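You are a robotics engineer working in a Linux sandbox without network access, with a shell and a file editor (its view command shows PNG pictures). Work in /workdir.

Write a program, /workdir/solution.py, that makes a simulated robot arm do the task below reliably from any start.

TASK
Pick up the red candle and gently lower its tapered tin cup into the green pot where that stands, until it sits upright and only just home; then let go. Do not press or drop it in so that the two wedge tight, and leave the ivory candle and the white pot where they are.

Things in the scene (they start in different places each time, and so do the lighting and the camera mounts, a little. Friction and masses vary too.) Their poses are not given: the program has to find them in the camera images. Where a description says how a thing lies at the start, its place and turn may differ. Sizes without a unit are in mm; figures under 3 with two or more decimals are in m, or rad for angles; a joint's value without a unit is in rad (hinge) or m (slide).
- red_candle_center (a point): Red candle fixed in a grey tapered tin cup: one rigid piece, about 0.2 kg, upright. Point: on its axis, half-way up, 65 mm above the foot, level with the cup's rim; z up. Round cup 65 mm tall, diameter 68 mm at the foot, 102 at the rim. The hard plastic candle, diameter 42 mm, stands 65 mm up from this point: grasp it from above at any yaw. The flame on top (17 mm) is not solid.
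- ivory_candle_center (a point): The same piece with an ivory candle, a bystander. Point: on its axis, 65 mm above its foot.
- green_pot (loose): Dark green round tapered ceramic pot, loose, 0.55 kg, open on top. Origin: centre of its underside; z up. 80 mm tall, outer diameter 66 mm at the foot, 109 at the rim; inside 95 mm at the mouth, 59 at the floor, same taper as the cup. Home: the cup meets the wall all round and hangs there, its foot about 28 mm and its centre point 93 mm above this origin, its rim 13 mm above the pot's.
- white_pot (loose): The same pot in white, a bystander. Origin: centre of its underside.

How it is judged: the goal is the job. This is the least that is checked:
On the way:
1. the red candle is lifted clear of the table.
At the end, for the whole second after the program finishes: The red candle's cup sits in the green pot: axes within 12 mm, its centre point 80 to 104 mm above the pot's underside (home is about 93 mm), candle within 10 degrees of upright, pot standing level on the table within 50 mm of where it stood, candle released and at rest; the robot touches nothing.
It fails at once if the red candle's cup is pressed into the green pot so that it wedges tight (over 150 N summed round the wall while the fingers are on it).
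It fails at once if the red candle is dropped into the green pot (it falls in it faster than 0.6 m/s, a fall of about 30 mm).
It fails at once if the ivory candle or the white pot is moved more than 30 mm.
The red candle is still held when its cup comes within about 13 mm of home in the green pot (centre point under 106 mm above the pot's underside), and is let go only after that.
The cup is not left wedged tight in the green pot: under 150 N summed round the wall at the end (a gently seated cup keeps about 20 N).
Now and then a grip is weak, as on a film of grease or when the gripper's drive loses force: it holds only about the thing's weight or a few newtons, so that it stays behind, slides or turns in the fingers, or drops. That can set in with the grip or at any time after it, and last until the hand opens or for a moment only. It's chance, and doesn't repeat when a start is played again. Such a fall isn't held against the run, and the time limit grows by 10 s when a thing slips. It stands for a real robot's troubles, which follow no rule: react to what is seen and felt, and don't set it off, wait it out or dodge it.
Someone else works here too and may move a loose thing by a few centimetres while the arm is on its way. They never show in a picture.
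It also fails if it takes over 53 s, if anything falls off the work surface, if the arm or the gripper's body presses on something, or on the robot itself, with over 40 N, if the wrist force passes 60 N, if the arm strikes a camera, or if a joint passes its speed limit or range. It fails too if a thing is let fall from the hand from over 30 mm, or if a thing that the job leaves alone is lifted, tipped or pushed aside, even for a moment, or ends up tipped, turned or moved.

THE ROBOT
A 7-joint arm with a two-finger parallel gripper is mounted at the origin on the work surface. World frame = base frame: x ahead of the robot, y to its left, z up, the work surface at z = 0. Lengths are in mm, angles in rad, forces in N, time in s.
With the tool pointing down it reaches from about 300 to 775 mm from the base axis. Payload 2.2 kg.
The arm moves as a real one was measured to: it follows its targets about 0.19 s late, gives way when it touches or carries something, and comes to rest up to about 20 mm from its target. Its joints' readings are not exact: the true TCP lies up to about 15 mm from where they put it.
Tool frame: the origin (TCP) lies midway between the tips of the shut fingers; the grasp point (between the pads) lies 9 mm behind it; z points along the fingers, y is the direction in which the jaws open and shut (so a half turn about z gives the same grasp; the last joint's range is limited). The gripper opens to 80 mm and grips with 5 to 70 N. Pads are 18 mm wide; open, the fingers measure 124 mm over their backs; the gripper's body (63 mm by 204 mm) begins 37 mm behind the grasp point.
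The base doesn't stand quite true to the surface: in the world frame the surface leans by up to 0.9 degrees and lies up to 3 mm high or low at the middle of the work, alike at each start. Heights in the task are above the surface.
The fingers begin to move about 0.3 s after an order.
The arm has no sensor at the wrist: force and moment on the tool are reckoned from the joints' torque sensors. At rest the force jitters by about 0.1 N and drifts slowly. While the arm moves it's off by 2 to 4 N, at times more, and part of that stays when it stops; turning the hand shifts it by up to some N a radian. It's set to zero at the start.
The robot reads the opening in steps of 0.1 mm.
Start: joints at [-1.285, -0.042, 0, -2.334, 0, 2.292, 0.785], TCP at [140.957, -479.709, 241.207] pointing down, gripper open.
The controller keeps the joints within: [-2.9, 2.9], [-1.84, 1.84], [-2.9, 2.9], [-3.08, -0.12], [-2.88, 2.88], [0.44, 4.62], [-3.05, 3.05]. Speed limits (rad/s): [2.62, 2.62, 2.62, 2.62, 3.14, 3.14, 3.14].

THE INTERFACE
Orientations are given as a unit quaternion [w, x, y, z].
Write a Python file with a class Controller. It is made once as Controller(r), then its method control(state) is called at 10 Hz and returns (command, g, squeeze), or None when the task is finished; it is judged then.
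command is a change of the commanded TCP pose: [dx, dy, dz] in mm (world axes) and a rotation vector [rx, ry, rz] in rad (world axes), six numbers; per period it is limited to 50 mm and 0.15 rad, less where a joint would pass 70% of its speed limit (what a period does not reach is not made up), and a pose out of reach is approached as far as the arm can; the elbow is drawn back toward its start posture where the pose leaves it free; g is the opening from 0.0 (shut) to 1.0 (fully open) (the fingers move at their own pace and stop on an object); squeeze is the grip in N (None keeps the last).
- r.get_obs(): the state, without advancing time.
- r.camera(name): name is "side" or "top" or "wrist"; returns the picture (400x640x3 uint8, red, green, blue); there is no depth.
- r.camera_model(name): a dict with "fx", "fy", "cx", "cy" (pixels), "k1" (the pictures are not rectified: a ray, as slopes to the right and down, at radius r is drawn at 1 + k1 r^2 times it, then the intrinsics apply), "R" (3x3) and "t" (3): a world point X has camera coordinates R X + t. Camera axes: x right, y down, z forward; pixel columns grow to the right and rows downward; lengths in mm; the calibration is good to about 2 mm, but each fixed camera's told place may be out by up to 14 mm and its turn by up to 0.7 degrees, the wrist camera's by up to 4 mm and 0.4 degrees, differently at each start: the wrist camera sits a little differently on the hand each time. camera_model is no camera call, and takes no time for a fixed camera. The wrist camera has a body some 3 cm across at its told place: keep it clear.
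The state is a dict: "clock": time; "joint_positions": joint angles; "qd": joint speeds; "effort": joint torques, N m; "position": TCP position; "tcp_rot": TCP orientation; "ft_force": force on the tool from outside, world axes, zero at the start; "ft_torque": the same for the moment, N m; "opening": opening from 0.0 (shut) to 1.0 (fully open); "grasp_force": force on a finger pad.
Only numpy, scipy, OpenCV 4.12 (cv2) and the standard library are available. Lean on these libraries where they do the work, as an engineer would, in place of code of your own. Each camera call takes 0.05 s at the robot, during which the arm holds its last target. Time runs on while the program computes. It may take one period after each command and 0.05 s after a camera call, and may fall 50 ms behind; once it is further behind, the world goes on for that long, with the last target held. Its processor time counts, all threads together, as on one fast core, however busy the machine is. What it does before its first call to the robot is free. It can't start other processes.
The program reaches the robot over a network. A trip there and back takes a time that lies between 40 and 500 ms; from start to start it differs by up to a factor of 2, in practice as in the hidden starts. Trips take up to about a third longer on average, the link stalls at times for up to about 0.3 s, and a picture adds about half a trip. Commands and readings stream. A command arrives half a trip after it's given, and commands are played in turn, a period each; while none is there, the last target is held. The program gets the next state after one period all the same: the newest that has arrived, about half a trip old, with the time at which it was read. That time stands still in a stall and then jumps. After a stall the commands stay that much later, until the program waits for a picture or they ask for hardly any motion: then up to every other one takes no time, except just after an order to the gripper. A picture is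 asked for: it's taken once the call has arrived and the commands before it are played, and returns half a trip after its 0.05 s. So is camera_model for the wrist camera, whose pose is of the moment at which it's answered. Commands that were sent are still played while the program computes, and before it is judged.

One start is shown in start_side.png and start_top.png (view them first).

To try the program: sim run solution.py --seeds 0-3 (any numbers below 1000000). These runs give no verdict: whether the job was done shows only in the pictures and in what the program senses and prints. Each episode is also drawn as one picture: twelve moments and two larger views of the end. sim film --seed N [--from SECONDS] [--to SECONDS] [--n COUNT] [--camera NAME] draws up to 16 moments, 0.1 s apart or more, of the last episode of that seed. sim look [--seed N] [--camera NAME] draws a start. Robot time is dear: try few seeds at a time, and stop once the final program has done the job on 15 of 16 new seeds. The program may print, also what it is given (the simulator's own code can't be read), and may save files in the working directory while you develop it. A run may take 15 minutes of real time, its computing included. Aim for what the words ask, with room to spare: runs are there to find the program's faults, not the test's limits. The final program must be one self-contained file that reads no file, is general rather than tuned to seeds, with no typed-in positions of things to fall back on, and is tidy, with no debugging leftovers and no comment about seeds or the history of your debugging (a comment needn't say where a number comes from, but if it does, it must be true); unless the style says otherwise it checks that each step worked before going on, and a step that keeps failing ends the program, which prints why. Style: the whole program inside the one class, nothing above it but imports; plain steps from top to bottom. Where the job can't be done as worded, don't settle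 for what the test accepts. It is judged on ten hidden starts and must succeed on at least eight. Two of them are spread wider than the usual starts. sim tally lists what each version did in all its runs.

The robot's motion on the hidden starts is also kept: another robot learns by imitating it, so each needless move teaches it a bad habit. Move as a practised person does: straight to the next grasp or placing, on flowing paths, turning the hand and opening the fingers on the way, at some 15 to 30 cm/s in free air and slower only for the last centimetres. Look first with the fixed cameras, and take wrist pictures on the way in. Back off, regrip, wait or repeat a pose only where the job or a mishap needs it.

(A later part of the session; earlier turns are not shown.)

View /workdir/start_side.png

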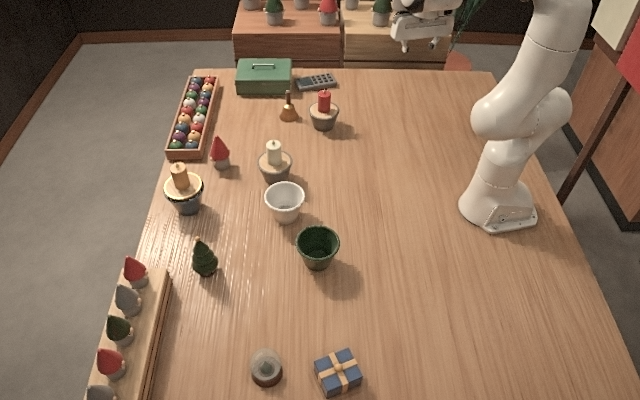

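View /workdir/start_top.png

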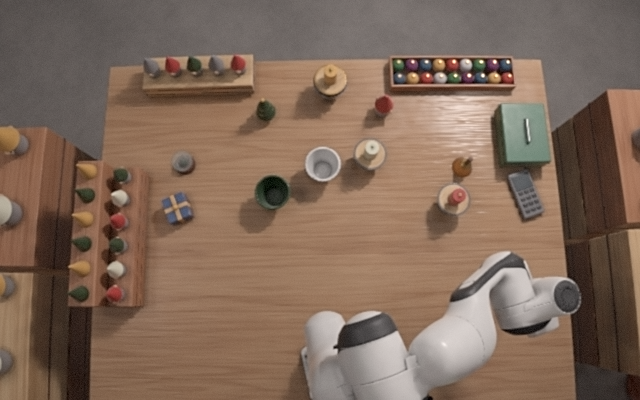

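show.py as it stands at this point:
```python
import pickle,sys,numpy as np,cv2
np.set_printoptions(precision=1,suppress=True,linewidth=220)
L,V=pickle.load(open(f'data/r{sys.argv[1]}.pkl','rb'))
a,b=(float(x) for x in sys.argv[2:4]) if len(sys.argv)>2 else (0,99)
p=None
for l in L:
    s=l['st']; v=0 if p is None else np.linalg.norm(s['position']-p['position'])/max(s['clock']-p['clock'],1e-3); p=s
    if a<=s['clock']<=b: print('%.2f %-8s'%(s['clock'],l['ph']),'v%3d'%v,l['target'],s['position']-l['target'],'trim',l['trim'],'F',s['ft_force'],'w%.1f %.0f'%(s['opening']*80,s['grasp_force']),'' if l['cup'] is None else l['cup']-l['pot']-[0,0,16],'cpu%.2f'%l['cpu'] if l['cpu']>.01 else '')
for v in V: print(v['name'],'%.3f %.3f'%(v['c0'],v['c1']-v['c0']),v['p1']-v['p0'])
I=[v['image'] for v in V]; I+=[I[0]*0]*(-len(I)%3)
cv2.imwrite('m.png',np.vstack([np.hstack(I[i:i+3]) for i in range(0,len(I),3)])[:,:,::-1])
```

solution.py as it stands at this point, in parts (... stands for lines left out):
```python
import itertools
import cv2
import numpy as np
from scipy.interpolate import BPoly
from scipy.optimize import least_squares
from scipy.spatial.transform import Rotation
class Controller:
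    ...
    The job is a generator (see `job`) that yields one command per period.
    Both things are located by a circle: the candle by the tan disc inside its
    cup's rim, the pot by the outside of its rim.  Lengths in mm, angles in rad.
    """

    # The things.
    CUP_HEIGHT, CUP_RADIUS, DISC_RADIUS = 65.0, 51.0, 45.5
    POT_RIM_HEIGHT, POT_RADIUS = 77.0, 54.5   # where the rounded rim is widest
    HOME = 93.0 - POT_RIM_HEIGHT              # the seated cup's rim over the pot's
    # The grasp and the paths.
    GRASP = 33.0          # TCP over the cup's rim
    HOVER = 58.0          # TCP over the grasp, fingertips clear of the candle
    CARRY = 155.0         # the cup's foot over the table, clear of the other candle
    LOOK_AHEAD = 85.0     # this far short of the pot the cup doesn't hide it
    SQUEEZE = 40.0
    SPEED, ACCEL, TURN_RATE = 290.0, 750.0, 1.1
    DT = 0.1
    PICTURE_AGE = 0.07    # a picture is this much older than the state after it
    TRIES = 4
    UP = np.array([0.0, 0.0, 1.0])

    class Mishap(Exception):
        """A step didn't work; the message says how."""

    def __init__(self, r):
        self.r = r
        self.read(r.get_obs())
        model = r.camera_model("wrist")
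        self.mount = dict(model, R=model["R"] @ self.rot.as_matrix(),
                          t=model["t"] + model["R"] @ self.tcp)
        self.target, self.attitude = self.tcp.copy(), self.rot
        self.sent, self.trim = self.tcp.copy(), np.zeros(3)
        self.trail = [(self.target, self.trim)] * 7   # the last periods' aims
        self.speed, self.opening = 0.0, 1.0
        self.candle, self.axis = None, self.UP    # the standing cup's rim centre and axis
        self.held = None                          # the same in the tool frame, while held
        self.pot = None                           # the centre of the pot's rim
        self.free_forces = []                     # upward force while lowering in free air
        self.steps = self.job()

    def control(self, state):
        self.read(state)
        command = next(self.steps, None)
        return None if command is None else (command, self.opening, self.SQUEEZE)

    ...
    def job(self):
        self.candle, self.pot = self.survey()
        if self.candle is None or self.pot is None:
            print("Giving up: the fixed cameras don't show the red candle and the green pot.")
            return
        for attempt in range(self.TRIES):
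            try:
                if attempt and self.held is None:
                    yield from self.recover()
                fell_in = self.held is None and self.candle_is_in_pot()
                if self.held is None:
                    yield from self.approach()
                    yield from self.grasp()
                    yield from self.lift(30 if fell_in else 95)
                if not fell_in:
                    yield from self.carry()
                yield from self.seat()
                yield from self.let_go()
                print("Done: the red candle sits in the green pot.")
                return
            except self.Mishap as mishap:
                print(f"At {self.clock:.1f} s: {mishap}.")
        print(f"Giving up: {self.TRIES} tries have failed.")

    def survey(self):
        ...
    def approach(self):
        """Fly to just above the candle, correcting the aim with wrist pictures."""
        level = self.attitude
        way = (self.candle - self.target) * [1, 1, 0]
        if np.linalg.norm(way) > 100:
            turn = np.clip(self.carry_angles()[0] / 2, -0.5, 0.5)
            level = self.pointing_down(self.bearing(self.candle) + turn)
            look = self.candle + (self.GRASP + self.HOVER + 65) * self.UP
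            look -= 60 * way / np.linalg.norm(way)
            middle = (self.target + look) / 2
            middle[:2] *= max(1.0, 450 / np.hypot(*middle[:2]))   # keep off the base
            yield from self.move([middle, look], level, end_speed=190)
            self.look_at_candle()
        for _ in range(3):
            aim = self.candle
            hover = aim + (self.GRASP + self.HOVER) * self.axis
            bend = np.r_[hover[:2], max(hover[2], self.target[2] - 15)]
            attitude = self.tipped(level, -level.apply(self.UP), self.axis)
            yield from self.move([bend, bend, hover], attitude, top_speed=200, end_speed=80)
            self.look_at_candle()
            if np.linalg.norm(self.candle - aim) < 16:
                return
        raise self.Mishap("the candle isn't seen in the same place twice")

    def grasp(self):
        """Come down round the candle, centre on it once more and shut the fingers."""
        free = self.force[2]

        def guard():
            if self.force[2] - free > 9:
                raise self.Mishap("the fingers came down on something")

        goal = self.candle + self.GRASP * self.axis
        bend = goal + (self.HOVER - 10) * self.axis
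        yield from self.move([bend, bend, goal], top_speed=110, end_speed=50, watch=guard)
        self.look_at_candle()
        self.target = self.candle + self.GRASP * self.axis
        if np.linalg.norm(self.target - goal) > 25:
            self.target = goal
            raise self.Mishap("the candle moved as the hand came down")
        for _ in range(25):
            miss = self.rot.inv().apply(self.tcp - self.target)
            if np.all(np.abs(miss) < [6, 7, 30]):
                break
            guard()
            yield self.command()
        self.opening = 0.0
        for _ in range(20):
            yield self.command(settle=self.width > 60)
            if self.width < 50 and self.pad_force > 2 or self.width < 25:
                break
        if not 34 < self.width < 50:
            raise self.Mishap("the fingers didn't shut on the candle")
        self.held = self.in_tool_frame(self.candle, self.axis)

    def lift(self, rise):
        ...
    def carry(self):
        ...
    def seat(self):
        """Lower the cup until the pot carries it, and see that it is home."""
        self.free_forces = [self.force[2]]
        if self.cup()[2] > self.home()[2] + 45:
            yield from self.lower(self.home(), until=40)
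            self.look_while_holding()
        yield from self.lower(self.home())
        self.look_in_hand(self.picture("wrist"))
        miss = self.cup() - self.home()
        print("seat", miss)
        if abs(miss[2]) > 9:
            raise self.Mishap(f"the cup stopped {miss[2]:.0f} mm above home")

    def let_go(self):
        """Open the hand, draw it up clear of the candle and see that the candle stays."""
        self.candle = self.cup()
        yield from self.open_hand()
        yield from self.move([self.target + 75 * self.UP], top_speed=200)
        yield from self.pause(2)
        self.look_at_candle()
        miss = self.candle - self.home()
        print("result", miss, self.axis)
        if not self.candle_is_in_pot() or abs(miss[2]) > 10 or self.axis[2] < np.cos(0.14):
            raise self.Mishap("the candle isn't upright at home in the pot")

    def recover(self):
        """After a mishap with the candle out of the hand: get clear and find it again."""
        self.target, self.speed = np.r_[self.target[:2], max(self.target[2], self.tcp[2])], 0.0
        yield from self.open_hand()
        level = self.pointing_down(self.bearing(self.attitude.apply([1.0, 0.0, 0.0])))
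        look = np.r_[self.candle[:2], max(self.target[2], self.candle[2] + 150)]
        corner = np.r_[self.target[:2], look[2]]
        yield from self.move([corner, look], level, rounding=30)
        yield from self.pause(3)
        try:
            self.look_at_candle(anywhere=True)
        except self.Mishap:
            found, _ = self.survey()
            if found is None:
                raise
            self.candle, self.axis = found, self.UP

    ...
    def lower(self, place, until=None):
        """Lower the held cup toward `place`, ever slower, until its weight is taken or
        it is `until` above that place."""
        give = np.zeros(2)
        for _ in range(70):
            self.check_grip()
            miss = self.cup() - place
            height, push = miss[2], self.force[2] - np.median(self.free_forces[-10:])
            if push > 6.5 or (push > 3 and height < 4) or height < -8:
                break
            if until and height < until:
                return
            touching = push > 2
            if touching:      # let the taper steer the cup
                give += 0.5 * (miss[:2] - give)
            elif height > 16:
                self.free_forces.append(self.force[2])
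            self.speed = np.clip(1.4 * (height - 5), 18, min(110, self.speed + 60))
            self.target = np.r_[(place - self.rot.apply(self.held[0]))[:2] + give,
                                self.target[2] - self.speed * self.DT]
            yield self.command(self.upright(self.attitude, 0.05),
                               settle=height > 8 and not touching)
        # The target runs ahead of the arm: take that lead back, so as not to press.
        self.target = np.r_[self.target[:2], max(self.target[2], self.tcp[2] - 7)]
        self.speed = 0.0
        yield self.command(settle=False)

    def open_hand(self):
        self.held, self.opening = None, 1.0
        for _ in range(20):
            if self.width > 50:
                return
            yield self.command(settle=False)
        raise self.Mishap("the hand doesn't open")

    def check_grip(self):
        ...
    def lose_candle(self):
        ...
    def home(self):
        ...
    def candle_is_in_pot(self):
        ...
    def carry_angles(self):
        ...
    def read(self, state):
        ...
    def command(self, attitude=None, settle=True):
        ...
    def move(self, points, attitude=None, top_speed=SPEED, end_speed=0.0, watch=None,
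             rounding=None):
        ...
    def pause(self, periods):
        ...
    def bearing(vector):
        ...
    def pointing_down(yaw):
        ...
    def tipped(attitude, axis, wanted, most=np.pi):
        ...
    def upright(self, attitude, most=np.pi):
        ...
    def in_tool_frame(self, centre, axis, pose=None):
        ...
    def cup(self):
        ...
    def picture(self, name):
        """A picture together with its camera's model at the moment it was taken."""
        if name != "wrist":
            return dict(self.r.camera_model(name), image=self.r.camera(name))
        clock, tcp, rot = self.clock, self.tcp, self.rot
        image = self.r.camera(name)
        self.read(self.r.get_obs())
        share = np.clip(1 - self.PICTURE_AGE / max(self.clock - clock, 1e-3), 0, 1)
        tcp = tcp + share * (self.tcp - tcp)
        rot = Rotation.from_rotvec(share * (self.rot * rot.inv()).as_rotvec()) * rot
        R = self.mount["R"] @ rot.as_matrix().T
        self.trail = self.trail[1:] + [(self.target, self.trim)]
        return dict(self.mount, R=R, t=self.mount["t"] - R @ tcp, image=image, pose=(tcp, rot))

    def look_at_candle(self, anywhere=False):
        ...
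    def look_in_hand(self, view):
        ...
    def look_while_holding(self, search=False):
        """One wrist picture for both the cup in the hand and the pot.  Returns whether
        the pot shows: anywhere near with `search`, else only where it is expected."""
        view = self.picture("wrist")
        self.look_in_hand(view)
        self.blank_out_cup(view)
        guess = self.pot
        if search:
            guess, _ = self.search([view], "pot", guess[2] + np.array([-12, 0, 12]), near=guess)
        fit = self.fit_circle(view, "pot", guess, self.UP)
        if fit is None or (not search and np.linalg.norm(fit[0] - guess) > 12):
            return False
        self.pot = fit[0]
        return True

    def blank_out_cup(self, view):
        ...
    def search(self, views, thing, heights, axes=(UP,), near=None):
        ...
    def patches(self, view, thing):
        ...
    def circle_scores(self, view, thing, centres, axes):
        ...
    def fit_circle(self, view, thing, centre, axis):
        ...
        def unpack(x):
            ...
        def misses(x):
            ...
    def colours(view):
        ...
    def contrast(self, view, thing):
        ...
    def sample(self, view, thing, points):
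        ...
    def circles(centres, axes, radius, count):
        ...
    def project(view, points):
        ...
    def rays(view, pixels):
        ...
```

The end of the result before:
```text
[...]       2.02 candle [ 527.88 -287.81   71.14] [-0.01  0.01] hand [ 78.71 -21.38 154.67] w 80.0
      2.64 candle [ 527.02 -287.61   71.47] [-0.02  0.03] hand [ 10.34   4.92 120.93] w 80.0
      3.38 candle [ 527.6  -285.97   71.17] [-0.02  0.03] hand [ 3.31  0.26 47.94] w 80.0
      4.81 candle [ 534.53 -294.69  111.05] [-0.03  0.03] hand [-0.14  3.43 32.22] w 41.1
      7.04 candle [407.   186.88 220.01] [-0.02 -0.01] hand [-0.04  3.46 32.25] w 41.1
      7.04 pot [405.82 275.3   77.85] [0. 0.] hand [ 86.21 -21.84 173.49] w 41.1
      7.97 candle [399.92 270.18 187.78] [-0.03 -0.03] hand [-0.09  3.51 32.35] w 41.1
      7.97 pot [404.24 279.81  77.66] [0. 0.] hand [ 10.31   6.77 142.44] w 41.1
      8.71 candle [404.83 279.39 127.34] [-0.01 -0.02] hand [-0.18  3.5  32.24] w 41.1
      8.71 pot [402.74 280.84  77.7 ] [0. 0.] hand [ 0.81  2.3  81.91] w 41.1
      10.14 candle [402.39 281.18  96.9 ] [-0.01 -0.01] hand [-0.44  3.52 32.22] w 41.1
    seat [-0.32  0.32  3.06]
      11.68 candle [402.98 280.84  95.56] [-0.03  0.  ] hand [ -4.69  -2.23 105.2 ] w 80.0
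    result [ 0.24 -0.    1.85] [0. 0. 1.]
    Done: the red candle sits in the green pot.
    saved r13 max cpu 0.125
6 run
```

```bash
cd /workdir; python3 show.py 10 6 12.5; python3 show.py 11 0 0;  sim tally
```

View /workdir/m.png

```text
6.13 carry    v221 [443.3  71.9 242.7] [  4.8  18.1 -63.6] trim [1.2 2.3 0.1] F [ 7.8  0.9 -2.1] w41.0 40 [-80.9 300.1  55. ] 
6.22 carry    v115 [451.1  46.  250.9] [ -3.8  44.3 -61.3] trim [1.2 2.3 0.1] F [ 8.   1.  -3.3] w41.0 40 [-81.5 300.3  65.6] 
6.33 carry    v103 [459.4  18.5 251.1] [-14.7  69.3 -51.7] trim [1.2 2.3 0.1] F [ 5.8  4.  -4.6] w41.0 40 [-84.4 297.9  75.3] 
6.42 carry    v175 [467.6  -8.9 251.1] [-22.2  88.2 -36.4] trim [1.2 2.3 0.1] F [ 5.7  2.4 -2.9] w41.0 40 [-83.7 289.3  90.6] 
6.53 carry    v245 [475.9 -36.4 251.1] [-24.7  97.3 -18. ] trim [1.2 2.3 0.1] F [ 4.9  2.3 -2. ] w41.0 40 [-77.7 270.9 109. ] 
6.63 carry    v283 [484.2 -63.8 251.1] [-26.1  99.4  -7.3] trim [1.2 2.3 0.1] F [ 5.   1.8 -1.6] w41.0 40 [-70.5 245.7 119.7] 
6.73 carry    v301 [492.4 -91.3 251.1] [-28.5  97.6  -3.3] trim [1.2 2.3 0.9] F [ 5.6  0.3 -2.4] w41.0 40 [-64.3 216.6 123.7] 
6.83 carry    v299 [ 499.1 -113.5  251.1] [-30.3  92.8  -2.5] trim [1.2 2.3 1.3] F [ 5.2  0.5 -3.1] w41.0 40 [-59.3 189.6 124.5] 
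6.92 carry    v285 [ 503.7 -128.6  251.1] [-28.6  80.   -2.9] trim [1.2 2.3 1.7] F [ 4.1  0.  -3. ] w41.0 40 [-53.  161.6 124.1] 
7.03 carry    v273 [ 509.  -143.7  251.1] [-26.8  68.8  -3.3] trim [1.2 2.3 2.3] F [ 3.6  1.2 -3.7] w41.0 40 [-39.1 100.9 116.7] cpu0.11
7.28 carry    v207 [ 514.4 -158.8  251.1] [-16.   34.5  -4.7] trim [1.2 2.3 3.1] F [ 3.2 -1.6 -2.9] w41.0 40 [-34.3  87.5 115.8] 
7.38 carry    v 63 [ 519.7 -173.8  250.9] [-17.7  43.9  -6.1] trim [1.2 2.3 4.2] F [ 2.5 -1.6 -2.4] w41.0 40 [-30.8  81.9 114.2] 
7.49 carry    v 55 [ 525.  -188.6  248. ] [-19.3  53.9  -2.8] trim [1.2 2.3 5.1] F [ 2.6  1.3 -1.4] w41.0 40 [-27.2  77.  114.6] 
7.58 carry    v109 [ 529.5 -201.3  239.6] [-20.   57.5   7.3] trim [1.2 2.3 5.1] F [ 2.7  1.8 -2.5] w41.0 40 [-23.3  67.9 116.4] 
7.68 carry    v151 [ 532.2 -209.   226. ] [-18.2  50.9  23.1] trim [1.2 2.3 5.1] F [ 2.2  0.4 -2.7] w41.0 40 [-18.7  53.5 118.5] 
7.78 carry    v170 [ 533.2 -211.6  210.3] [-14.5  37.1  39.1] trim [1.2 2.3 5.1] F [ 2.7 -0.2 -1.4] w41.0 40 [-14.   37.  118.9] 
7.88 carry    v161 [ 533.2 -211.7  197.6] [-10.9  22.   47.8] trim [1.2 2.3 5.1] F [ 3.5 -0.6 -1.9] w41.0 40 [-10.5  21.7 114.8] 
7.98 seat     v146 [ 531.2 -209.   186.6] [-7.6  8.6 49. ] trim [1.2 2.3 5.1] F [ 3.  -0.3 -1. ] w41.0 40 [-5.6  2.  86.6] cpu0.09
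8.22 seat     v148 [ 531.4 -209.1  177.2] [-4.8  1.3 23.4] trim [2.8 1.4 5.1] F [ 3.4  0.2 -4.8] w41.0 40 [-4.8  1.3 72.4] 
8.33 seat     v 77 [ 531.6 -209.1  168.9] [-4.6  1.  23.2] trim [4.  0.7 5.1] F [ 3.4 -0.5 -2.4] w41.0 40 [-4.6  1.  64. ] 
8.43 seat     v 44 [ 531.6 -209.1  161.2] [-3.6  1.  27. ] trim [4.6 0.2 5.1] F [ 2.7  0.1 -2.1] w41.0 40 [-3.6  1.  60.1] 
8.53 seat     v 52 [ 530.6 -208.5  154.2] [-0.9  0.5 28.5] trim [4.6 0.2 5.1] F [ 2.3 -0.2 -0.9] w41.0 40 [-1.8  1.  54.6] 
8.62 seat     v 71 [ 530.7 -208.3  148.2] [ 0.2  0.2 28.1] trim [4.6 0.2 5.1] F [ 3.5 -0.8 -1.2] w41.0 40 [-0.6  0.9 48.2] 
8.72 seat     v 82 [ 531.3 -208.   145.4] [ 0.5 -0.3 22.7] trim [4.1 0.1 5.1] F [ 3.6  0.9 -1.6] w41.2 24 [ 1.5 -0.3 25.1] cpu0.08
8.98 seat     v 71 [ 531.4 -208.   143.4] [ 1.6 -0.1  6.3] trim [3.6 0.  5.1] F [ 4.5 -0.1 -2.6] w41.0 40 [ 1.6 -0.1 19.2] 
9.07 seat     v 27 [ 531.4 -208.   141.6] [ 1.5 -0.   5.6] trim [3.3 0.  5.1] F [ 3.8 -1.2 -2.6] w41.0 40 [ 1.5 -0.  16.7] 
9.18 seat     v  8 [ 531.4 -208.   139.8] [ 1.7 -0.   6.5] trim [ 3.  -0.   5.1] F [ 4.  -0.8 -2.3] w41.0 40 [ 1.7 -0.  15.9] 
9.28 seat     v  5 [ 531.4 -208.   138. ] [ 2.  -0.1  7.7] trim [2.9 0.1 5.1] F [ 3.2  0.  -2.3] w41.0 40 [ 2.  -0.1 15.3] 
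9.38 seat     v  9 [ 531.3 -208.   136.2] [ 2.1 -0.2  8.7] trim [2.7 0.1 5.1] F [ 2.9  0.1 -1.6] w41.0 40 [ 2.1 -0.2 14.4] 
9.47 seat     v 15 [ 531.4 -208.   134.4] [ 1.8 -0.2  8.9] trim [2.5 0.2 5.1] F [ 1.7  1.  -2.4] w41.0 40 [ 1.8 -0.2 12.9] 
9.55 seat     v 19 [ 531.4 -208.   132.6] [ 1.5 -0.1  9.4] trim [2.3 0.2 5.1] F [ 1.8  1.6 -3.4] w41.0 40 [ 1.5 -0.1 11.5] 
9.68 seat     v 20 [ 531.4 -208.   130.8] [1.  0.2 8.7] trim [2.3 0.1 5.1] F [ 2.3  0.5 -1.8] w41.0 40 [1.  0.2 9.1] 
9.78 seat     v 19 [ 531.4 -208.1  129. ] [0.7 0.6 8.5] trim [2.3 0.1 5.1] F [ 2.8  0.  -1. ] w41.0 40 [0.7 0.6 7.1] 
9.88 seat     v 18 [ 531.4 -208.1  127.2] [0.4 0.8 8.5] trim [2.3 0.1 5.1] F [ 2.7  1.3 -1.3] w41.0 40 [0.4 0.8 5.3] 
9.98 seat     v  9 [ 531.6 -207.6  125.4] [0.2 0.5 9.4] trim [2.3 0.1 5.1] F [1.6 0.8 0.8] w41.0 40 [0.5 1.1 4.3] 
10.07 seat     v  1 [ 531.7 -207.3  123.6] [ 0.1  0.2 11.1] trim [2.3 0.1 5.1] F [0.9 1.1 1. ] w41.0 40 [0.5 1.  4.3] 
10.18 seat     v  2 [ 531.8 -207.2  121.8] [ 0.1  0.1 12.7] trim [2.3 0.1 5.1] F [0.8 0.8 1.8] w41.0 40 [0.6 1.  4.1] 
10.28 seat     v  3 [ 531.8 -207.2  127.1] [0.2 0.1 7. ] trim [2.3 0.1 5.1] F [1.1 0.4 3.2] w41.0 40 [0.7 1.  3.7] 
10.38 let_go   v  3 [ 531.8 -207.2  127.1] [0.4 0.1 6.8] trim [2.3 0.1 5.1] F [0.5 0.1 4. ] w41.0 40  cpu0.04
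10.64 let_go   v  0 [ 531.8 -207.2  127.1] [ 0.5 -0.   6.8] trim [2.3 0.1 5.1] F [0.4 0.2 4.6] w41.0 40  
10.73 let_go   v  0 [ 531.8 -207.2  127.1] [ 0.5 -0.   6.8] trim [2.3 0.1 5.1] F [0.3 0.2 4.5] w41.0 40  
10.84 let_go   v  0 [ 531.8 -207.2  127.1] [ 0.5 -0.   6.8] trim [2.3 0.1 5.1] F [0.4 0.1 4.6] w41.0 40  
10.93 let_go   v  0 [ 531.8 -207.2  127.1] [ 0.5 -0.   6.7] trim [2.3 0.1 5.1] F [ 1.7 -1.   0.5] w42.3 1  
11.02 let_go   v  5 [ 531.8 -207.2  127.1] [ 0.6 -0.2  6.4] trim [2.3 0.1 5.1] F [2.9 0.5 1.2] w48.7 0  
11.02 let_go   v  0 [ 531.8 -207.2  127.1] [ 0.6 -0.2  6.4] trim [2.3 0.1 5.1] F [2.9 0.5 1.2] w48.7 0  
11.24 let_go   v  3 [ 531.8 -207.2  134.4] [ 1.2  0.2 -1. ] trim [2.  0.  5.1] F [ 2.7  0.7 -0.1] w70.7 0  
11.34 let_go   v  1 [ 531.8 -207.2  148.9] [  1.2   0.3 -15.5] trim [ 1.7 -0.   5.1] F [2.7 0.7 0.1] w78.5 0  
11.43 let_go   v  0 [ 531.8 -207.2  168.2] [  1.2   0.3 -34.9] trim [ 1.6 -0.1  5.1] F [ 2.5  0.8 -0.1] w79.8 0  
11.53 let_go   v  0 [ 531.8 -207.2  186. ] [  1.2   0.3 -52.6] trim [ 1.5 -0.1  5.1] F [ 2.6  0.6 -0.2] w80.0 0  
11.64 let_go   v  0 [ 531.8 -207.2  196.5] [  1.2   0.3 -63.1] trim [ 1.4 -0.1  5.1] F [ 2.7  0.5 -0.1] w80.0 0  
11.73 let_go   v 12 [ 531.8 -207.2  199.7] [  1.6   0.  -65.3] trim [ 1.1 -0.1  5.1] F [ 2.8  0.4 -0.5] w80.0 0  
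11.84 let_go   v 72 [ 531.8 -207.2  202.1] [  4.2  -1.  -60.3] trim [0.2 0.2 5.1] F [ 2.3  0.4 -1.7] w80.0 0  
11.93 let_go   v142 [ 531.8 -207.2  202.1] [  5.9  -1.6 -47.4] trim [0.2 0.2 5.1] F [ 3.9 -1.3 -1.3] w80.0 0  
12.03 let_go   v186 [ 531.8 -207.2  202.1] [  7.1  -1.9 -28.8] trim [0.2 0.2 5.1] F [ 3.7  0.3 -0.7] w80.0 0  
12.13          v168 [ 531.8 -207.2  202.1] [  7.1  -1.9 -11.9] trim [0.2 0.2 5.1] F [ 3.3 -0.5  0.6] w80.0 0  cpu0.05
top 0.042 0.000 [0. 0. 0.]
side 0.042 0.000 [0. 0. 0.]
wrist 2.533 0.325 [ 5.8 44.  -1. ]
wrist 3.558 0.150 [  1.9   3.4 -23. ]
wrist 4.308 0.158 [  0.3  -0.1 -18.2]
wrist 5.867 0.167 [ 4.3 -0.2 39.1]
wrist 7.025 0.158 [ 11.3 -36.   -0.5]
wrist 7.983 0.142 [  2.   -6.6 -20.9]
wrist 8.725 0.158 [  0.9  -0.1 -12.6]
wrist 10.375 0.158 [ 0.1 -0.1 -0. ]
wrist 12.133 0.317 [-1.3  0.6 14.9]
top 0.033 0.000 [0. 0. 0.]
side 0.033 0.000 [0. 0. 0.]
wrist 2.317 0.150 [16.1 35.9 -0.3]
wrist 3.158 0.150 [  3.2   2.4 -24.9]
wrist 3.717 0.533 [  1.9   1.  -37.4]
wrist 5.550 0.142 [ 2.5 -0.7 34.1]
wrist 6.492 0.150 [ 5.6 35.5 -1.5]
wrist 7.642 0.142 [  2.7  -0.8 -21.8]
wrist 8.375 0.142 [ -8.3 -30.8  11. ]
wrist 9.392 0.158 [  2.7   5.4 -21.9]
wrist 10.150 0.125 [  0.6   0.2 -10.2]
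wrist 11.783 0.133 [ 0.1  0.2 -0. ]
wrist 13.325 0.200 [-1.  -0.5 -0.1]
version 1, probe0.py: 2 runs, on seeds 0-1; peak wrist force 0 N, highest fall 0 mm, largest shift of a thing to be left alone 0 mm
version 2, probe1.py: 2 runs, on seeds 0-1; peak wrist force 3 N, highest fall 0 mm, largest shift of a thing to be left alone 0 mm
version 3, dev.py: 2 runs, on seeds 2-3; peak wrist force 4 N, highest fall 0 mm, largest shift of a thing to be left alone 2 mm
version 4, dev.py: 4 runs, on seeds 4-7; peak wrist force 11 N, highest fall 0 mm, largest shift of a thing to be left alone 5 mm
version 5, dev.py: 2 runs, on seeds 4-5; peak wrist force 4 N, highest fall 0 mm, largest shift of a thing to be left alone 1 mm
version 6, dev.py: 6 runs, on seeds 8-13; peak wrist force 6 N, highest fall 0 mm, largest shift of a thing to be left alone 1 mm
The program as it stands hasn't run.
```

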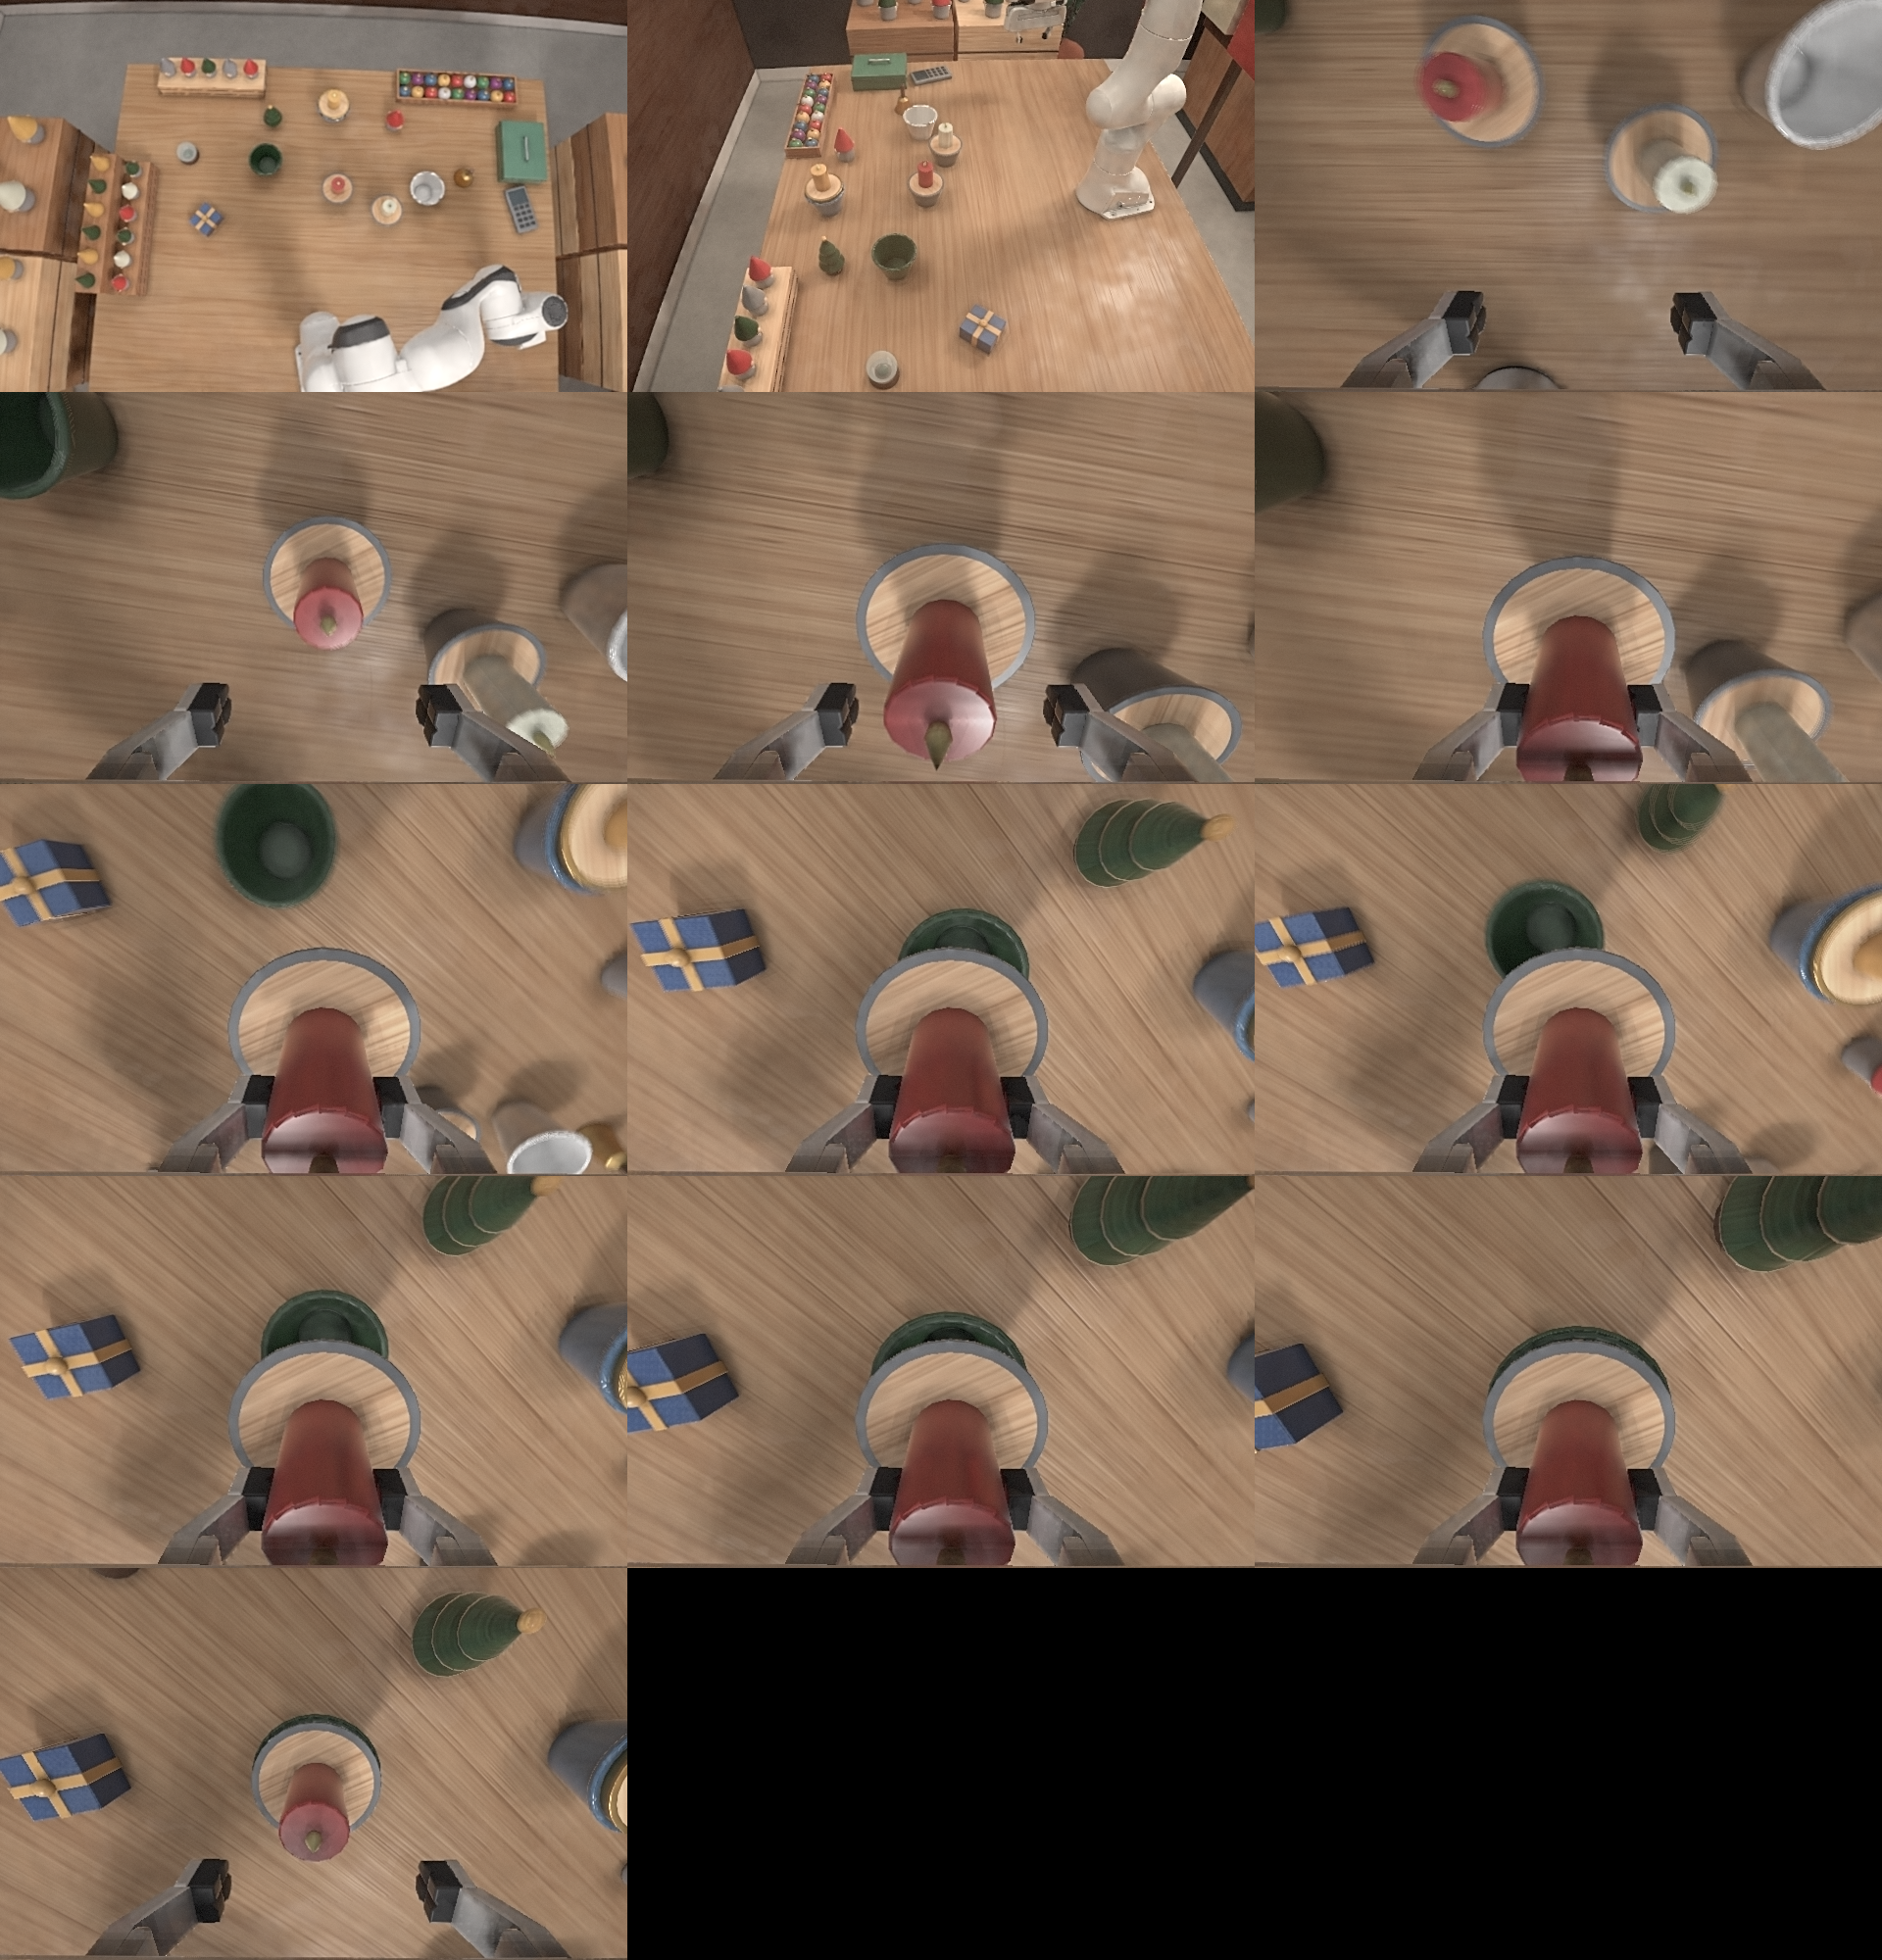

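```bash
cd /workdir; cat > e5.py <<'E'
exec(open('ed.py').read())
rep("77.0, 54.5 ","76.5, 54.5 ")
rep("LOOK_AHEAD = 85.0","LOOK_AHEAD = 65.0")
rep("look -= 60 * way","look -= 40 * way")
rep("end_speed=190)","end_speed=170)")
rep('''                    yield from self.lift(30 if fell_in else 95)
                if not fell_in:
                    yield from self.carry()
                yield from self.seat()
''','''                    yield from self.ease_out() if fell_in else self.lift()
                if not fell_in:
                    yield from self.carry()
                yield from self.seat()
''')
rep('''        for _ in range(20):
            yield self.command(settle=self.width > 60)
            if self.width < 50 and self.pad_force > 2 or self.width < 25:
                break
        if not 34 < self.width < 50:
            raise self.Mishap("the fingers didn't shut on the candle")
''','''        deadline = self.clock + 2.0
        while self.clock < deadline and self.pad_force < self.SQUEEZE / 2:
            yield self.command(settle=self.width > 60)
            if self.width < 45:
                deadline = min(deadline, self.clock + 0.3)
        if not 34 < self.width < 50:
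            raise self.Mishap("the fingers didn't shut on the candle")
        if self.pad_force < self.SQUEEZE / 2:
            raise self.Mishap("the grip is weak")
''')
body('lift','''
    def lift(self):
        """Lift straight up and see that the candle comes along; if not, stand it back."""
        depth = self.held[0][2]
        yield from self.move([self.target + 95 * self.UP], end_speed=200, watch=self.check_grip)
        self.look_in_hand(self.picture("wrist"))
        if self.held[0][2] - depth > 7 or self.pad_force < self.SQUEEZE / 4:
            yield from self.pause(3)
            self.look_in_hand(self.picture("wrist"))
            self.free_forces = [self.force[2]]
            yield from self.lower(self.candle)
            yield from self.open_hand()
            raise self.Mishap("the grip was giving way, so the candle was put back")

    def ease_out(self):
        """Draw a candle that fell into the pot loose again, without lifting the pot."""
        free, start = self.force[2], self.tcp[2]
        while self.target[2] < start + 30 and free - self.force[2] < 5.5:
            self.check_grip()
            self.target = self.target + 15 * self.DT * self.UP
            yield self.command(settle=False)
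        if self.target[2] < start + 30:
            self.target = np.r_[self.target[:2], start]
            yield from self.let_go()
            raise self.DeadEnd("the cup fell into the pot and sticks there, perhaps wedged")
''')
rep('''            yield from self.pause(3)
            self.look_in_hand(self.picture("wrist"))
            self.free''','''            self.free''')
rep('''    def __init__(self, r):''','''    class DeadEnd(Exception):
        """A mishap that trying again can't mend."""

    def __init__(self, r):''')
rep('''        command = next(self.steps, None)
        return None if command is None else (command, self.opening, self.SQUEEZE)
''','''        try:
            return next(self.steps), self.opening, self.SQUEEZE
        except StopIteration:
            print("Done: the red candle sits in the green pot.")
        except self.DeadEnd as reason:
            print(f"Giving up: {reason}.")
        return None
''')
rep('''            print("Giving up: the fixed cameras don't show the red candle and the green pot.")
            return
''','''            raise self.DeadEnd("the fixed cameras don't show the red candle and the green pot")
''')
rep('''                print("Done: the red candle sits in the green pot.")
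                return
''','''                return
''')
rep('''        print(f"Giving up: {self.TRIES} tries have failed.")''','''        raise self.DeadEnd(f"{self.TRIES} tries have failed")''')
rep('''            if found is None:
                raise
''','''            if found is None:
                raise self.DeadEnd("no camera shows the candle standing; it may have toppled")
''')
rep("push > 3 and height < 4","push > 3 and height < 5")
rep('''            self.speed = np.clip(1.4 * (height - 5), 18, min(110, self.speed + 60))
''','''            to_go = height - max(0.0, self.tcp[2] - self.target[2])
            self.speed = np.clip(2.5 * (to_go - 7), 20, min(110, self.speed + 60))
''')
rep("self.tcp[2] - 7)]","self.tcp[2] - 3)]")
rep("np.linalg.norm(fit[0] - guess) > 12","np.any(np.abs(fit[0] - guess) > [12, 12, 18])")
rep('''        clock, tcp, rot = self.clock, self.tcp, self.rot
        image = self.r.camera(name)
        self.read(self.r.get_obs())
''','''        for _ in range(3):    # a stall of the link leaves the moment in doubt: take another
            clock, tcp, rot = self.clock, self.tcp, self.rot
            image = self.r.camera(name)
            self.read(self.r.get_obs())
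            if self.clock - clock < 0.24 or np.linalg.norm(self.tcp - tcp) < 8:
                break
''')
rep('''        print("seat", miss)
''','''        print(f"Set down {miss[2]:.1f} mm over home, {np.hypot(*miss[:2]):.1f} mm off the axis.")
''')
rep('''        print("result", miss, self.axis)
''','''        print(f"Let go: it rests {miss[2]:.1f} mm over home, "
              f"{np.hypot(*miss[:2]):.1f} mm off the axis.")
''')
open('solution.py','w').write(s)
E
python3 e5.py
cat > inject.py <<'E'

Logged = Controller
class Controller(Logged):
    """Development only: opens the hand for a moment to exercise the recovery."""
    n=0; fired=False
    def control(s,st):
        o=super().control(st)
        if o is None: return o
        ph=s.L[-1]['ph']
        if not s.fired and TRIGGER: s.fired=True; s.n=3; print('INJECT',s.clock)
        if s.n: s.n-=1; return o[0],0.6,o[2]
        return o
E
mk(){ cat solution.py devtail.py > $1; sed "s/TRIGGER/$2/" inject.py >> $1; }
mk dev_a.py "ph=='lift'"; mk dev_b.py "ph=='carry'"; mk dev_c.py "ph=='seat' and s.cup()[2]-s.home()[2]<62"
sim run dev_a.py --seeds 10; sim run dev_b.py --seeds 13; sim run dev_c.py --seeds 9
```

```text
seed 10: ran (18.02 s, 0.11 s of it while the program computed)
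  peaks (forces smoothed over 0.04 s; joint_speed as a share of its limit): {'wrist_N': 3.7, 'joint_speed': 0.24}
  printed:
      2.05 candle [ 450.62 -173.55   65.68] [-0.01  0.01] hand [ 42.41 -63.74 156.72] w 80.0
      2.66 candle [ 451.05 -173.71   66.78] [-0.    0.01] hand [  9.34  -1.51 120.93] w 80.0
      3.38 candle [ 451.37 -171.95   65.82] [-0.01  0.01] hand [ 2.85 -1.68 50.02] w 80.0
    INJECT 4.1833
      4.79 candle [ 458.72 -175.44   66.19] [-0.01  0.01] hand [-1.2  -0.27 70.72] w 47.9
    At 5.1 s: the candle slipped out of the fingers.
      7.47 candle [ 459.3  -176.76   66.24] [-0.01  0.01] hand [ -2.27  -1.65 144.66] w 80.0
      8.13 candle [ 459.14 -176.21   65.87] [-0.01  0.01] hand [  3.3   -0.42 115.68] w 80.0
      8.84 candle [ 458.78 -175.11   66.99] [-0.01  0.01] hand [ 0.57  0.36 50.46] w 80.0
      10.26 candle [ 466.68 -177.41  107.81] [-0.03  0.04] hand [ 1.75 -1.5  31.84] w 41.1
      11.97 candle [576.93 176.48 216.45] [-0.02 -0.02] hand [ 1.32 -2.3  35.73] w 41.0
      11.97 pot [629.26 265.76  77.  ] [0. 0.] hand [ 93.18 -45.04 176.76] w 41.0
      12.79 candle [618.47 263.15 181.79] [ 0.   -0.03] hand [ 1.34 -2.32 35.8 ] w 41.0
      12.79 pot [629.6  264.47  77.64] [0. 0.] hand [ 10.35   5.74 139.85] w 41.0
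      13.60 candle [627.11 261.62 120.72] [ 0.01 -0.02] hand [ 1.36 -2.32 35.8 ] w 41.0
      13.60 pot [628.12 265.6   78.17] [0. 0.] hand [ 5.28 -4.13 78.33] w 41.0
      15.12 candle [628.57 265.85  96.12] [-0.   -0.01] hand [ 1.29 -2.27 35.74] w 41.0
    Set down 1.5 mm over home, 0.7 mm off the axis.
      16.64 candle [628.88 265.34  94.36] [-0.02  0.01] hand [ -9.63  -5.67 110.72] w 80.0
    Let go: it rests -0.3 mm over home, 0.8 mm off the axis.
    Done: the red candle sits in the green pot.
    saved r14 max cpu 0.102
seed 10 drawn, picture: /workdir/pics/film_19_10.png
1 run
seed 13: ran (9.62 s)
  peaks (forces smoothed over 0.04 s; joint_speed as a share of its limit): {'wrist_N': 3.97, 'joint_speed': 0.23}; upsets: ['red_candle was moved 32 mm at 1.7 s']
  printed:
      2.12 candle [ 527.69 -288.17   71.85] [-0.03  0.03] hand [ 58.71  -2.98 153.38] w 80.0
      2.75 candle [ 527.6  -287.15   70.78] [-0.02  0.03] hand [  8.91   3.17 113.42] w 80.0
      3.49 candle [ 527.55 -285.97   70.09] [-0.02  0.03] hand [ 2.06  0.73 49.32] w 80.0
      4.92 candle [ 534.18 -295.09  112.21] [-0.03  0.03] hand [-0.32  3.3  30.98] w 41.1
    INJECT 4.925
    At 5.8 s: the candle slipped out of the fingers.
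      8.04 candle None None hand None w 80.0
    Giving up: no camera shows the candle standing; it may have toppled.
    saved r15 max cpu 0.114
seed 13 drawn, picture: /workdir/pics/film_20_13.png
1 run
seed 9: ran (10.93 s, 0.05 s of it while the program computed)
  peaks (forces smoothed over 0.04 s; joint_speed as a share of its limit): {'wrist_N': 4.59, 'joint_speed': 0.23}; upsets: ['red_candle was moved 22 mm at 2.5 s']
  printed:
      2.08 candle [ 524.44 -224.91   69.99] [-0.03  0.02] hand [ 62.84 -27.72 156.19] w 80.0
      2.70 candle [ 504.71 -236.47   68.87] [-0.02  0.02] hand [-13.6   14.53 111.2 ] w 80.0
      3.02 candle [ 503.81 -237.53   69.72] [-0.01  0.02] hand [-12.88  11.44  86.19] w 80.0
      3.73 candle [ 504.33 -234.9    69.91] [-0.02  0.02] hand [ 1.72 -0.5  49.86] w 80.0
      5.17 candle [ 512.2  -242.21  112.07] [-0.03  0.03] hand [ 2.33  3.11 30.51] w 41.1
      6.17 candle [542.4  -70.77 213.44] [-0.04  0.  ] hand [ 2.31  3.06 30.57] w 41.1
      6.17 pot [544.5    9.7   78.09] [0. 0.] hand [ 59.41 -53.59 165.96] w 41.1
      6.89 candle [542.28   8.64 193.19] [-0.03 -0.01] hand [ 2.33  3.08 30.62] w 41.1
      6.89 pot [545.51  11.44  79.31] [0. 0.] hand [  6.66   5.54 144.47] w 41.1
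    INJECT 7.15
      7.67 candle [544.3   12.67  97.85] [-0.03  0.02] hand [ 2.92  2.54 58.54] w 47.7
      7.67 pot [544.77  13.05  80.02] [0. 0.] hand [ 3.44  3.14 76.37] w 47.7
      8.08 candle [545.9   12.38  97.  ] [-0.01  0.01] hand [ 1.81  4.11 52.47] w 40.9
    Set down 0.5 mm over home, 1.3 mm off the axis.
      9.61 candle [546.48  11.36  96.93] [-0.03  0.  ] hand [ -0.31  -1.58 126.91] w 80.0
    Let go: it rests 0.4 mm over home, 2.4 mm off the axis.
    Done: the red candle sits in the green pot.
    saved r16 max cpu 0.120
seed 9 drawn, picture: /workdir/pics/film_21_9.png
1 run
```

```bash
cd /workdir; python3 show.py 15 4.8 8.2; sim film --seed 13 --from 5 --to 6.6 --n 16 --camera side
```

View /workdir/pics/film_20_13.png

```text
5.02 carry    v239 [ 522.1 -264.6  245.4] [ 13.4 -27.6 -64. ] trim [0.8 0.2 0.7] F [ 2.2 -2.2 -0.6] w41.1 40 [ 149.8 -577.3   57.9] 
5.12 carry    v140 [ 515.1 -237.4  251. ] [ 19.5 -53.4 -54.4] trim [0.8 0.2 0.7] F [ 2.2 -2.4 -2.1] w41.1 40 [ 149.1 -576.1   73.1] 
5.22 carry    v124 [ 507.9 -209.5  251. ] [ 24.8 -78.4 -43.6] trim [0.8 0.2 0.7] F [ 1.7 -3.7 -4. ] w41.1 40 [ 147.2 -573.1   83.9] 
5.32 carry    v174 [ 500.8 -181.5  251. ] [ 31.3 -98.1 -28.2] trim [0.8 0.2 0.7] F [ 1.8 -3.8  0.4] w42.7 0 [ 146.6 -564.8   99.3] 
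5.42 carry    v239 [ 493.6 -153.6  251. ] [  38.5 -105.9  -11.9] trim [0.8 0.2 0.7] F [ 2.7 -3.7  1.5] w47.4 0 [ 147.1 -544.6  115.6] 
5.53 carry    v300 [ 486.5 -125.7  251. ] [  42.6 -105.1   -3.8] trim [0.8 0.2 0.7] F [ 3.6 -3.9  1.4] w47.9 0 [ 144.3 -515.8  123.8] 
5.62 carry    v337 [479.3 -97.7 251. ] [  42.7 -100.1   -1.6] trim [0.8 0.2 1.1] F [ 4.  -3.   0.5] w46.3 0 [ 137.2 -482.7  125.9] 
5.72 carry    v334 [472.1 -69.8 251. ] [ 40.9 -95.8  -1.9] trim [0.8 0.2 1.4] F [ 4.3 -3.5  1.2] w38.1 0 [ 128.2 -450.3  125.6] 
5.83 recover  v313 [472.1 -69.8 251. ] [ 31.7 -65.8  -2.4] trim [0.8 0.2 1.4] F [ 3.7 -3.5  0.4] w28.3 0  
5.92 recover  v296 [472.1 -69.8 251. ] [ 23.2 -37.5  -2.4] trim [0.8 0.2 1.4] F [ 3.8 -2.7  0.2] w18.4 0  
6.03 recover  v271 [472.1 -69.8 251. ] [ 15.2 -11.5  -1.9] trim [0.8 0.2 1.4] F [ 5.  -1.2  0.3] w8.4 0  
6.12 recover  v149 [472.1 -69.8 251. ] [ 9.1  2.  -0.4] trim [0.8 0.2 1.4] F [ 3.2 -0.2  0. ] w1.2 0  
6.22 recover  v 43 [472.1 -69.8 251. ] [5.5 4.2 0.9] trim [0.8 0.2 1.4] F [ 4.3 -1.5  1.6] w2.0 0  
6.33 recover  v 31 [472.1 -69.8 251. ] [4.1 1.3 1.1] trim [0.8 0.2 1.4] F [ 4.8 -2.   1.5] w10.4 0  
6.42 recover  v 32 [472.1 -69.8 251. ] [ 3.4 -1.8  0.8] trim [0.8 0.2 1.4] F [ 4.6 -2.4  1.5] w20.2 0  
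6.53 recover  v 14 [472.1 -69.8 251. ] [ 3.1 -3.3  0.8] trim [0.8 0.2 1.4] F [ 5.5 -2.5  0.4] w30.1 0  
6.62 recover  v  2 [472.1 -69.8 251. ] [ 3.1 -3.1  0.8] trim [0.8 0.2 1.4] F [ 5.2 -2.5 -0.2] w40.0 0  
6.72 recover  v  7 [472.1 -69.8 251. ] [ 3.2 -2.4  0.9] trim [0.8 0.2 1.4] F [ 4.7 -2.5 -0.3] w50.0 0  
6.78 recover  v  6 [475.2 -76.4 251. ] [0.2 4.6 0.9] trim [-0.   0.7  1.2] F [ 3.8 -2.7 -0.3] w55.7 0  
6.78 recover  v  0 [481.3 -89.5 251. ] [-5.9 17.7  0.9] trim [-0.   0.7  1. ] F [ 3.8 -2.7 -0.3] w55.7 0  
7.02 recover  v  1 [ 490.5 -109.3  251. ] [-15.1  37.8   0.9] trim [-0.   0.7  0.9] F [ 3.9 -3.2  0.1] w77.8 0  
7.12 recover  v  5 [ 497.8 -124.9  251. ] [-22.3  52.8   1. ] trim [-0.   0.7  0.8] F [ 4.9 -2.7  0.1] w79.8 0  
7.22 recover  v 37 [ 502. -134.  251.] [-26.5  58.1   1.3] trim [-0.   0.7  0.6] F [ 4.2 -1.8 -0.4] w80.0 0  
7.33 recover  v 92 [ 503.1 -136.4  251. ] [-26.9  51.4   1.9] trim [-0.   0.7  0.3] F [ 3.5 -1.1 -0.1] w80.0 0  
7.42 recover  v149 [ 504.1 -138.6  251. ] [-23.8  39.3   3.3] trim [-0.   0.7 -0.4] F [ 4.  -1.7 -0.3] w80.0 0  
7.53 recover  v171 [ 504.1 -138.6  251. ] [-17.4  23.3   4. ] trim [-0.   0.7 -0.4] F [ 3.6 -3.   0.9] w80.0 0  
7.62 recover  v137 [ 504.1 -138.6  251. ] [-11.4  11.    2.7] trim [-0.   0.7 -0.4] F [ 4.5 -3.7  0.9] w80.0 0  
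7.72 recover  v 77 [ 504.1 -138.6  251. ] [-7.2  5.   0.1] trim [-0.   0.7 -0.4] F [ 4.8 -2.6  0.3] w80.0 0  
7.83          v 37 [ 504.1 -138.6  251. ] [-4.6  3.3 -2. ] trim [-0.   0.7 -0.4] F [ 3.7 -1.8  0.3] w80.0 0  cpu0.11
top 0.025 0.000 [0. 0. 0.]
side 0.025 0.000 [0. 0. 0.]
wrist 1.983 0.133 [27.2 15.  -2.6]
wrist 2.617 0.133 [  3.   -2.3 -22.9]
wrist 3.350 0.142 [ -0.3  -0.2 -15.8]
wrist 4.792 0.133 [ 1.7 -1.4 32.8]
wrist 7.825 0.217 [ 1.5 -0.5 -0.7]
top 8.042 0.000 [0. 0. 0.]
side 8.042 0.000 [0. 0. 0.]
picture: /workdir/pics/part_0_13.png
```

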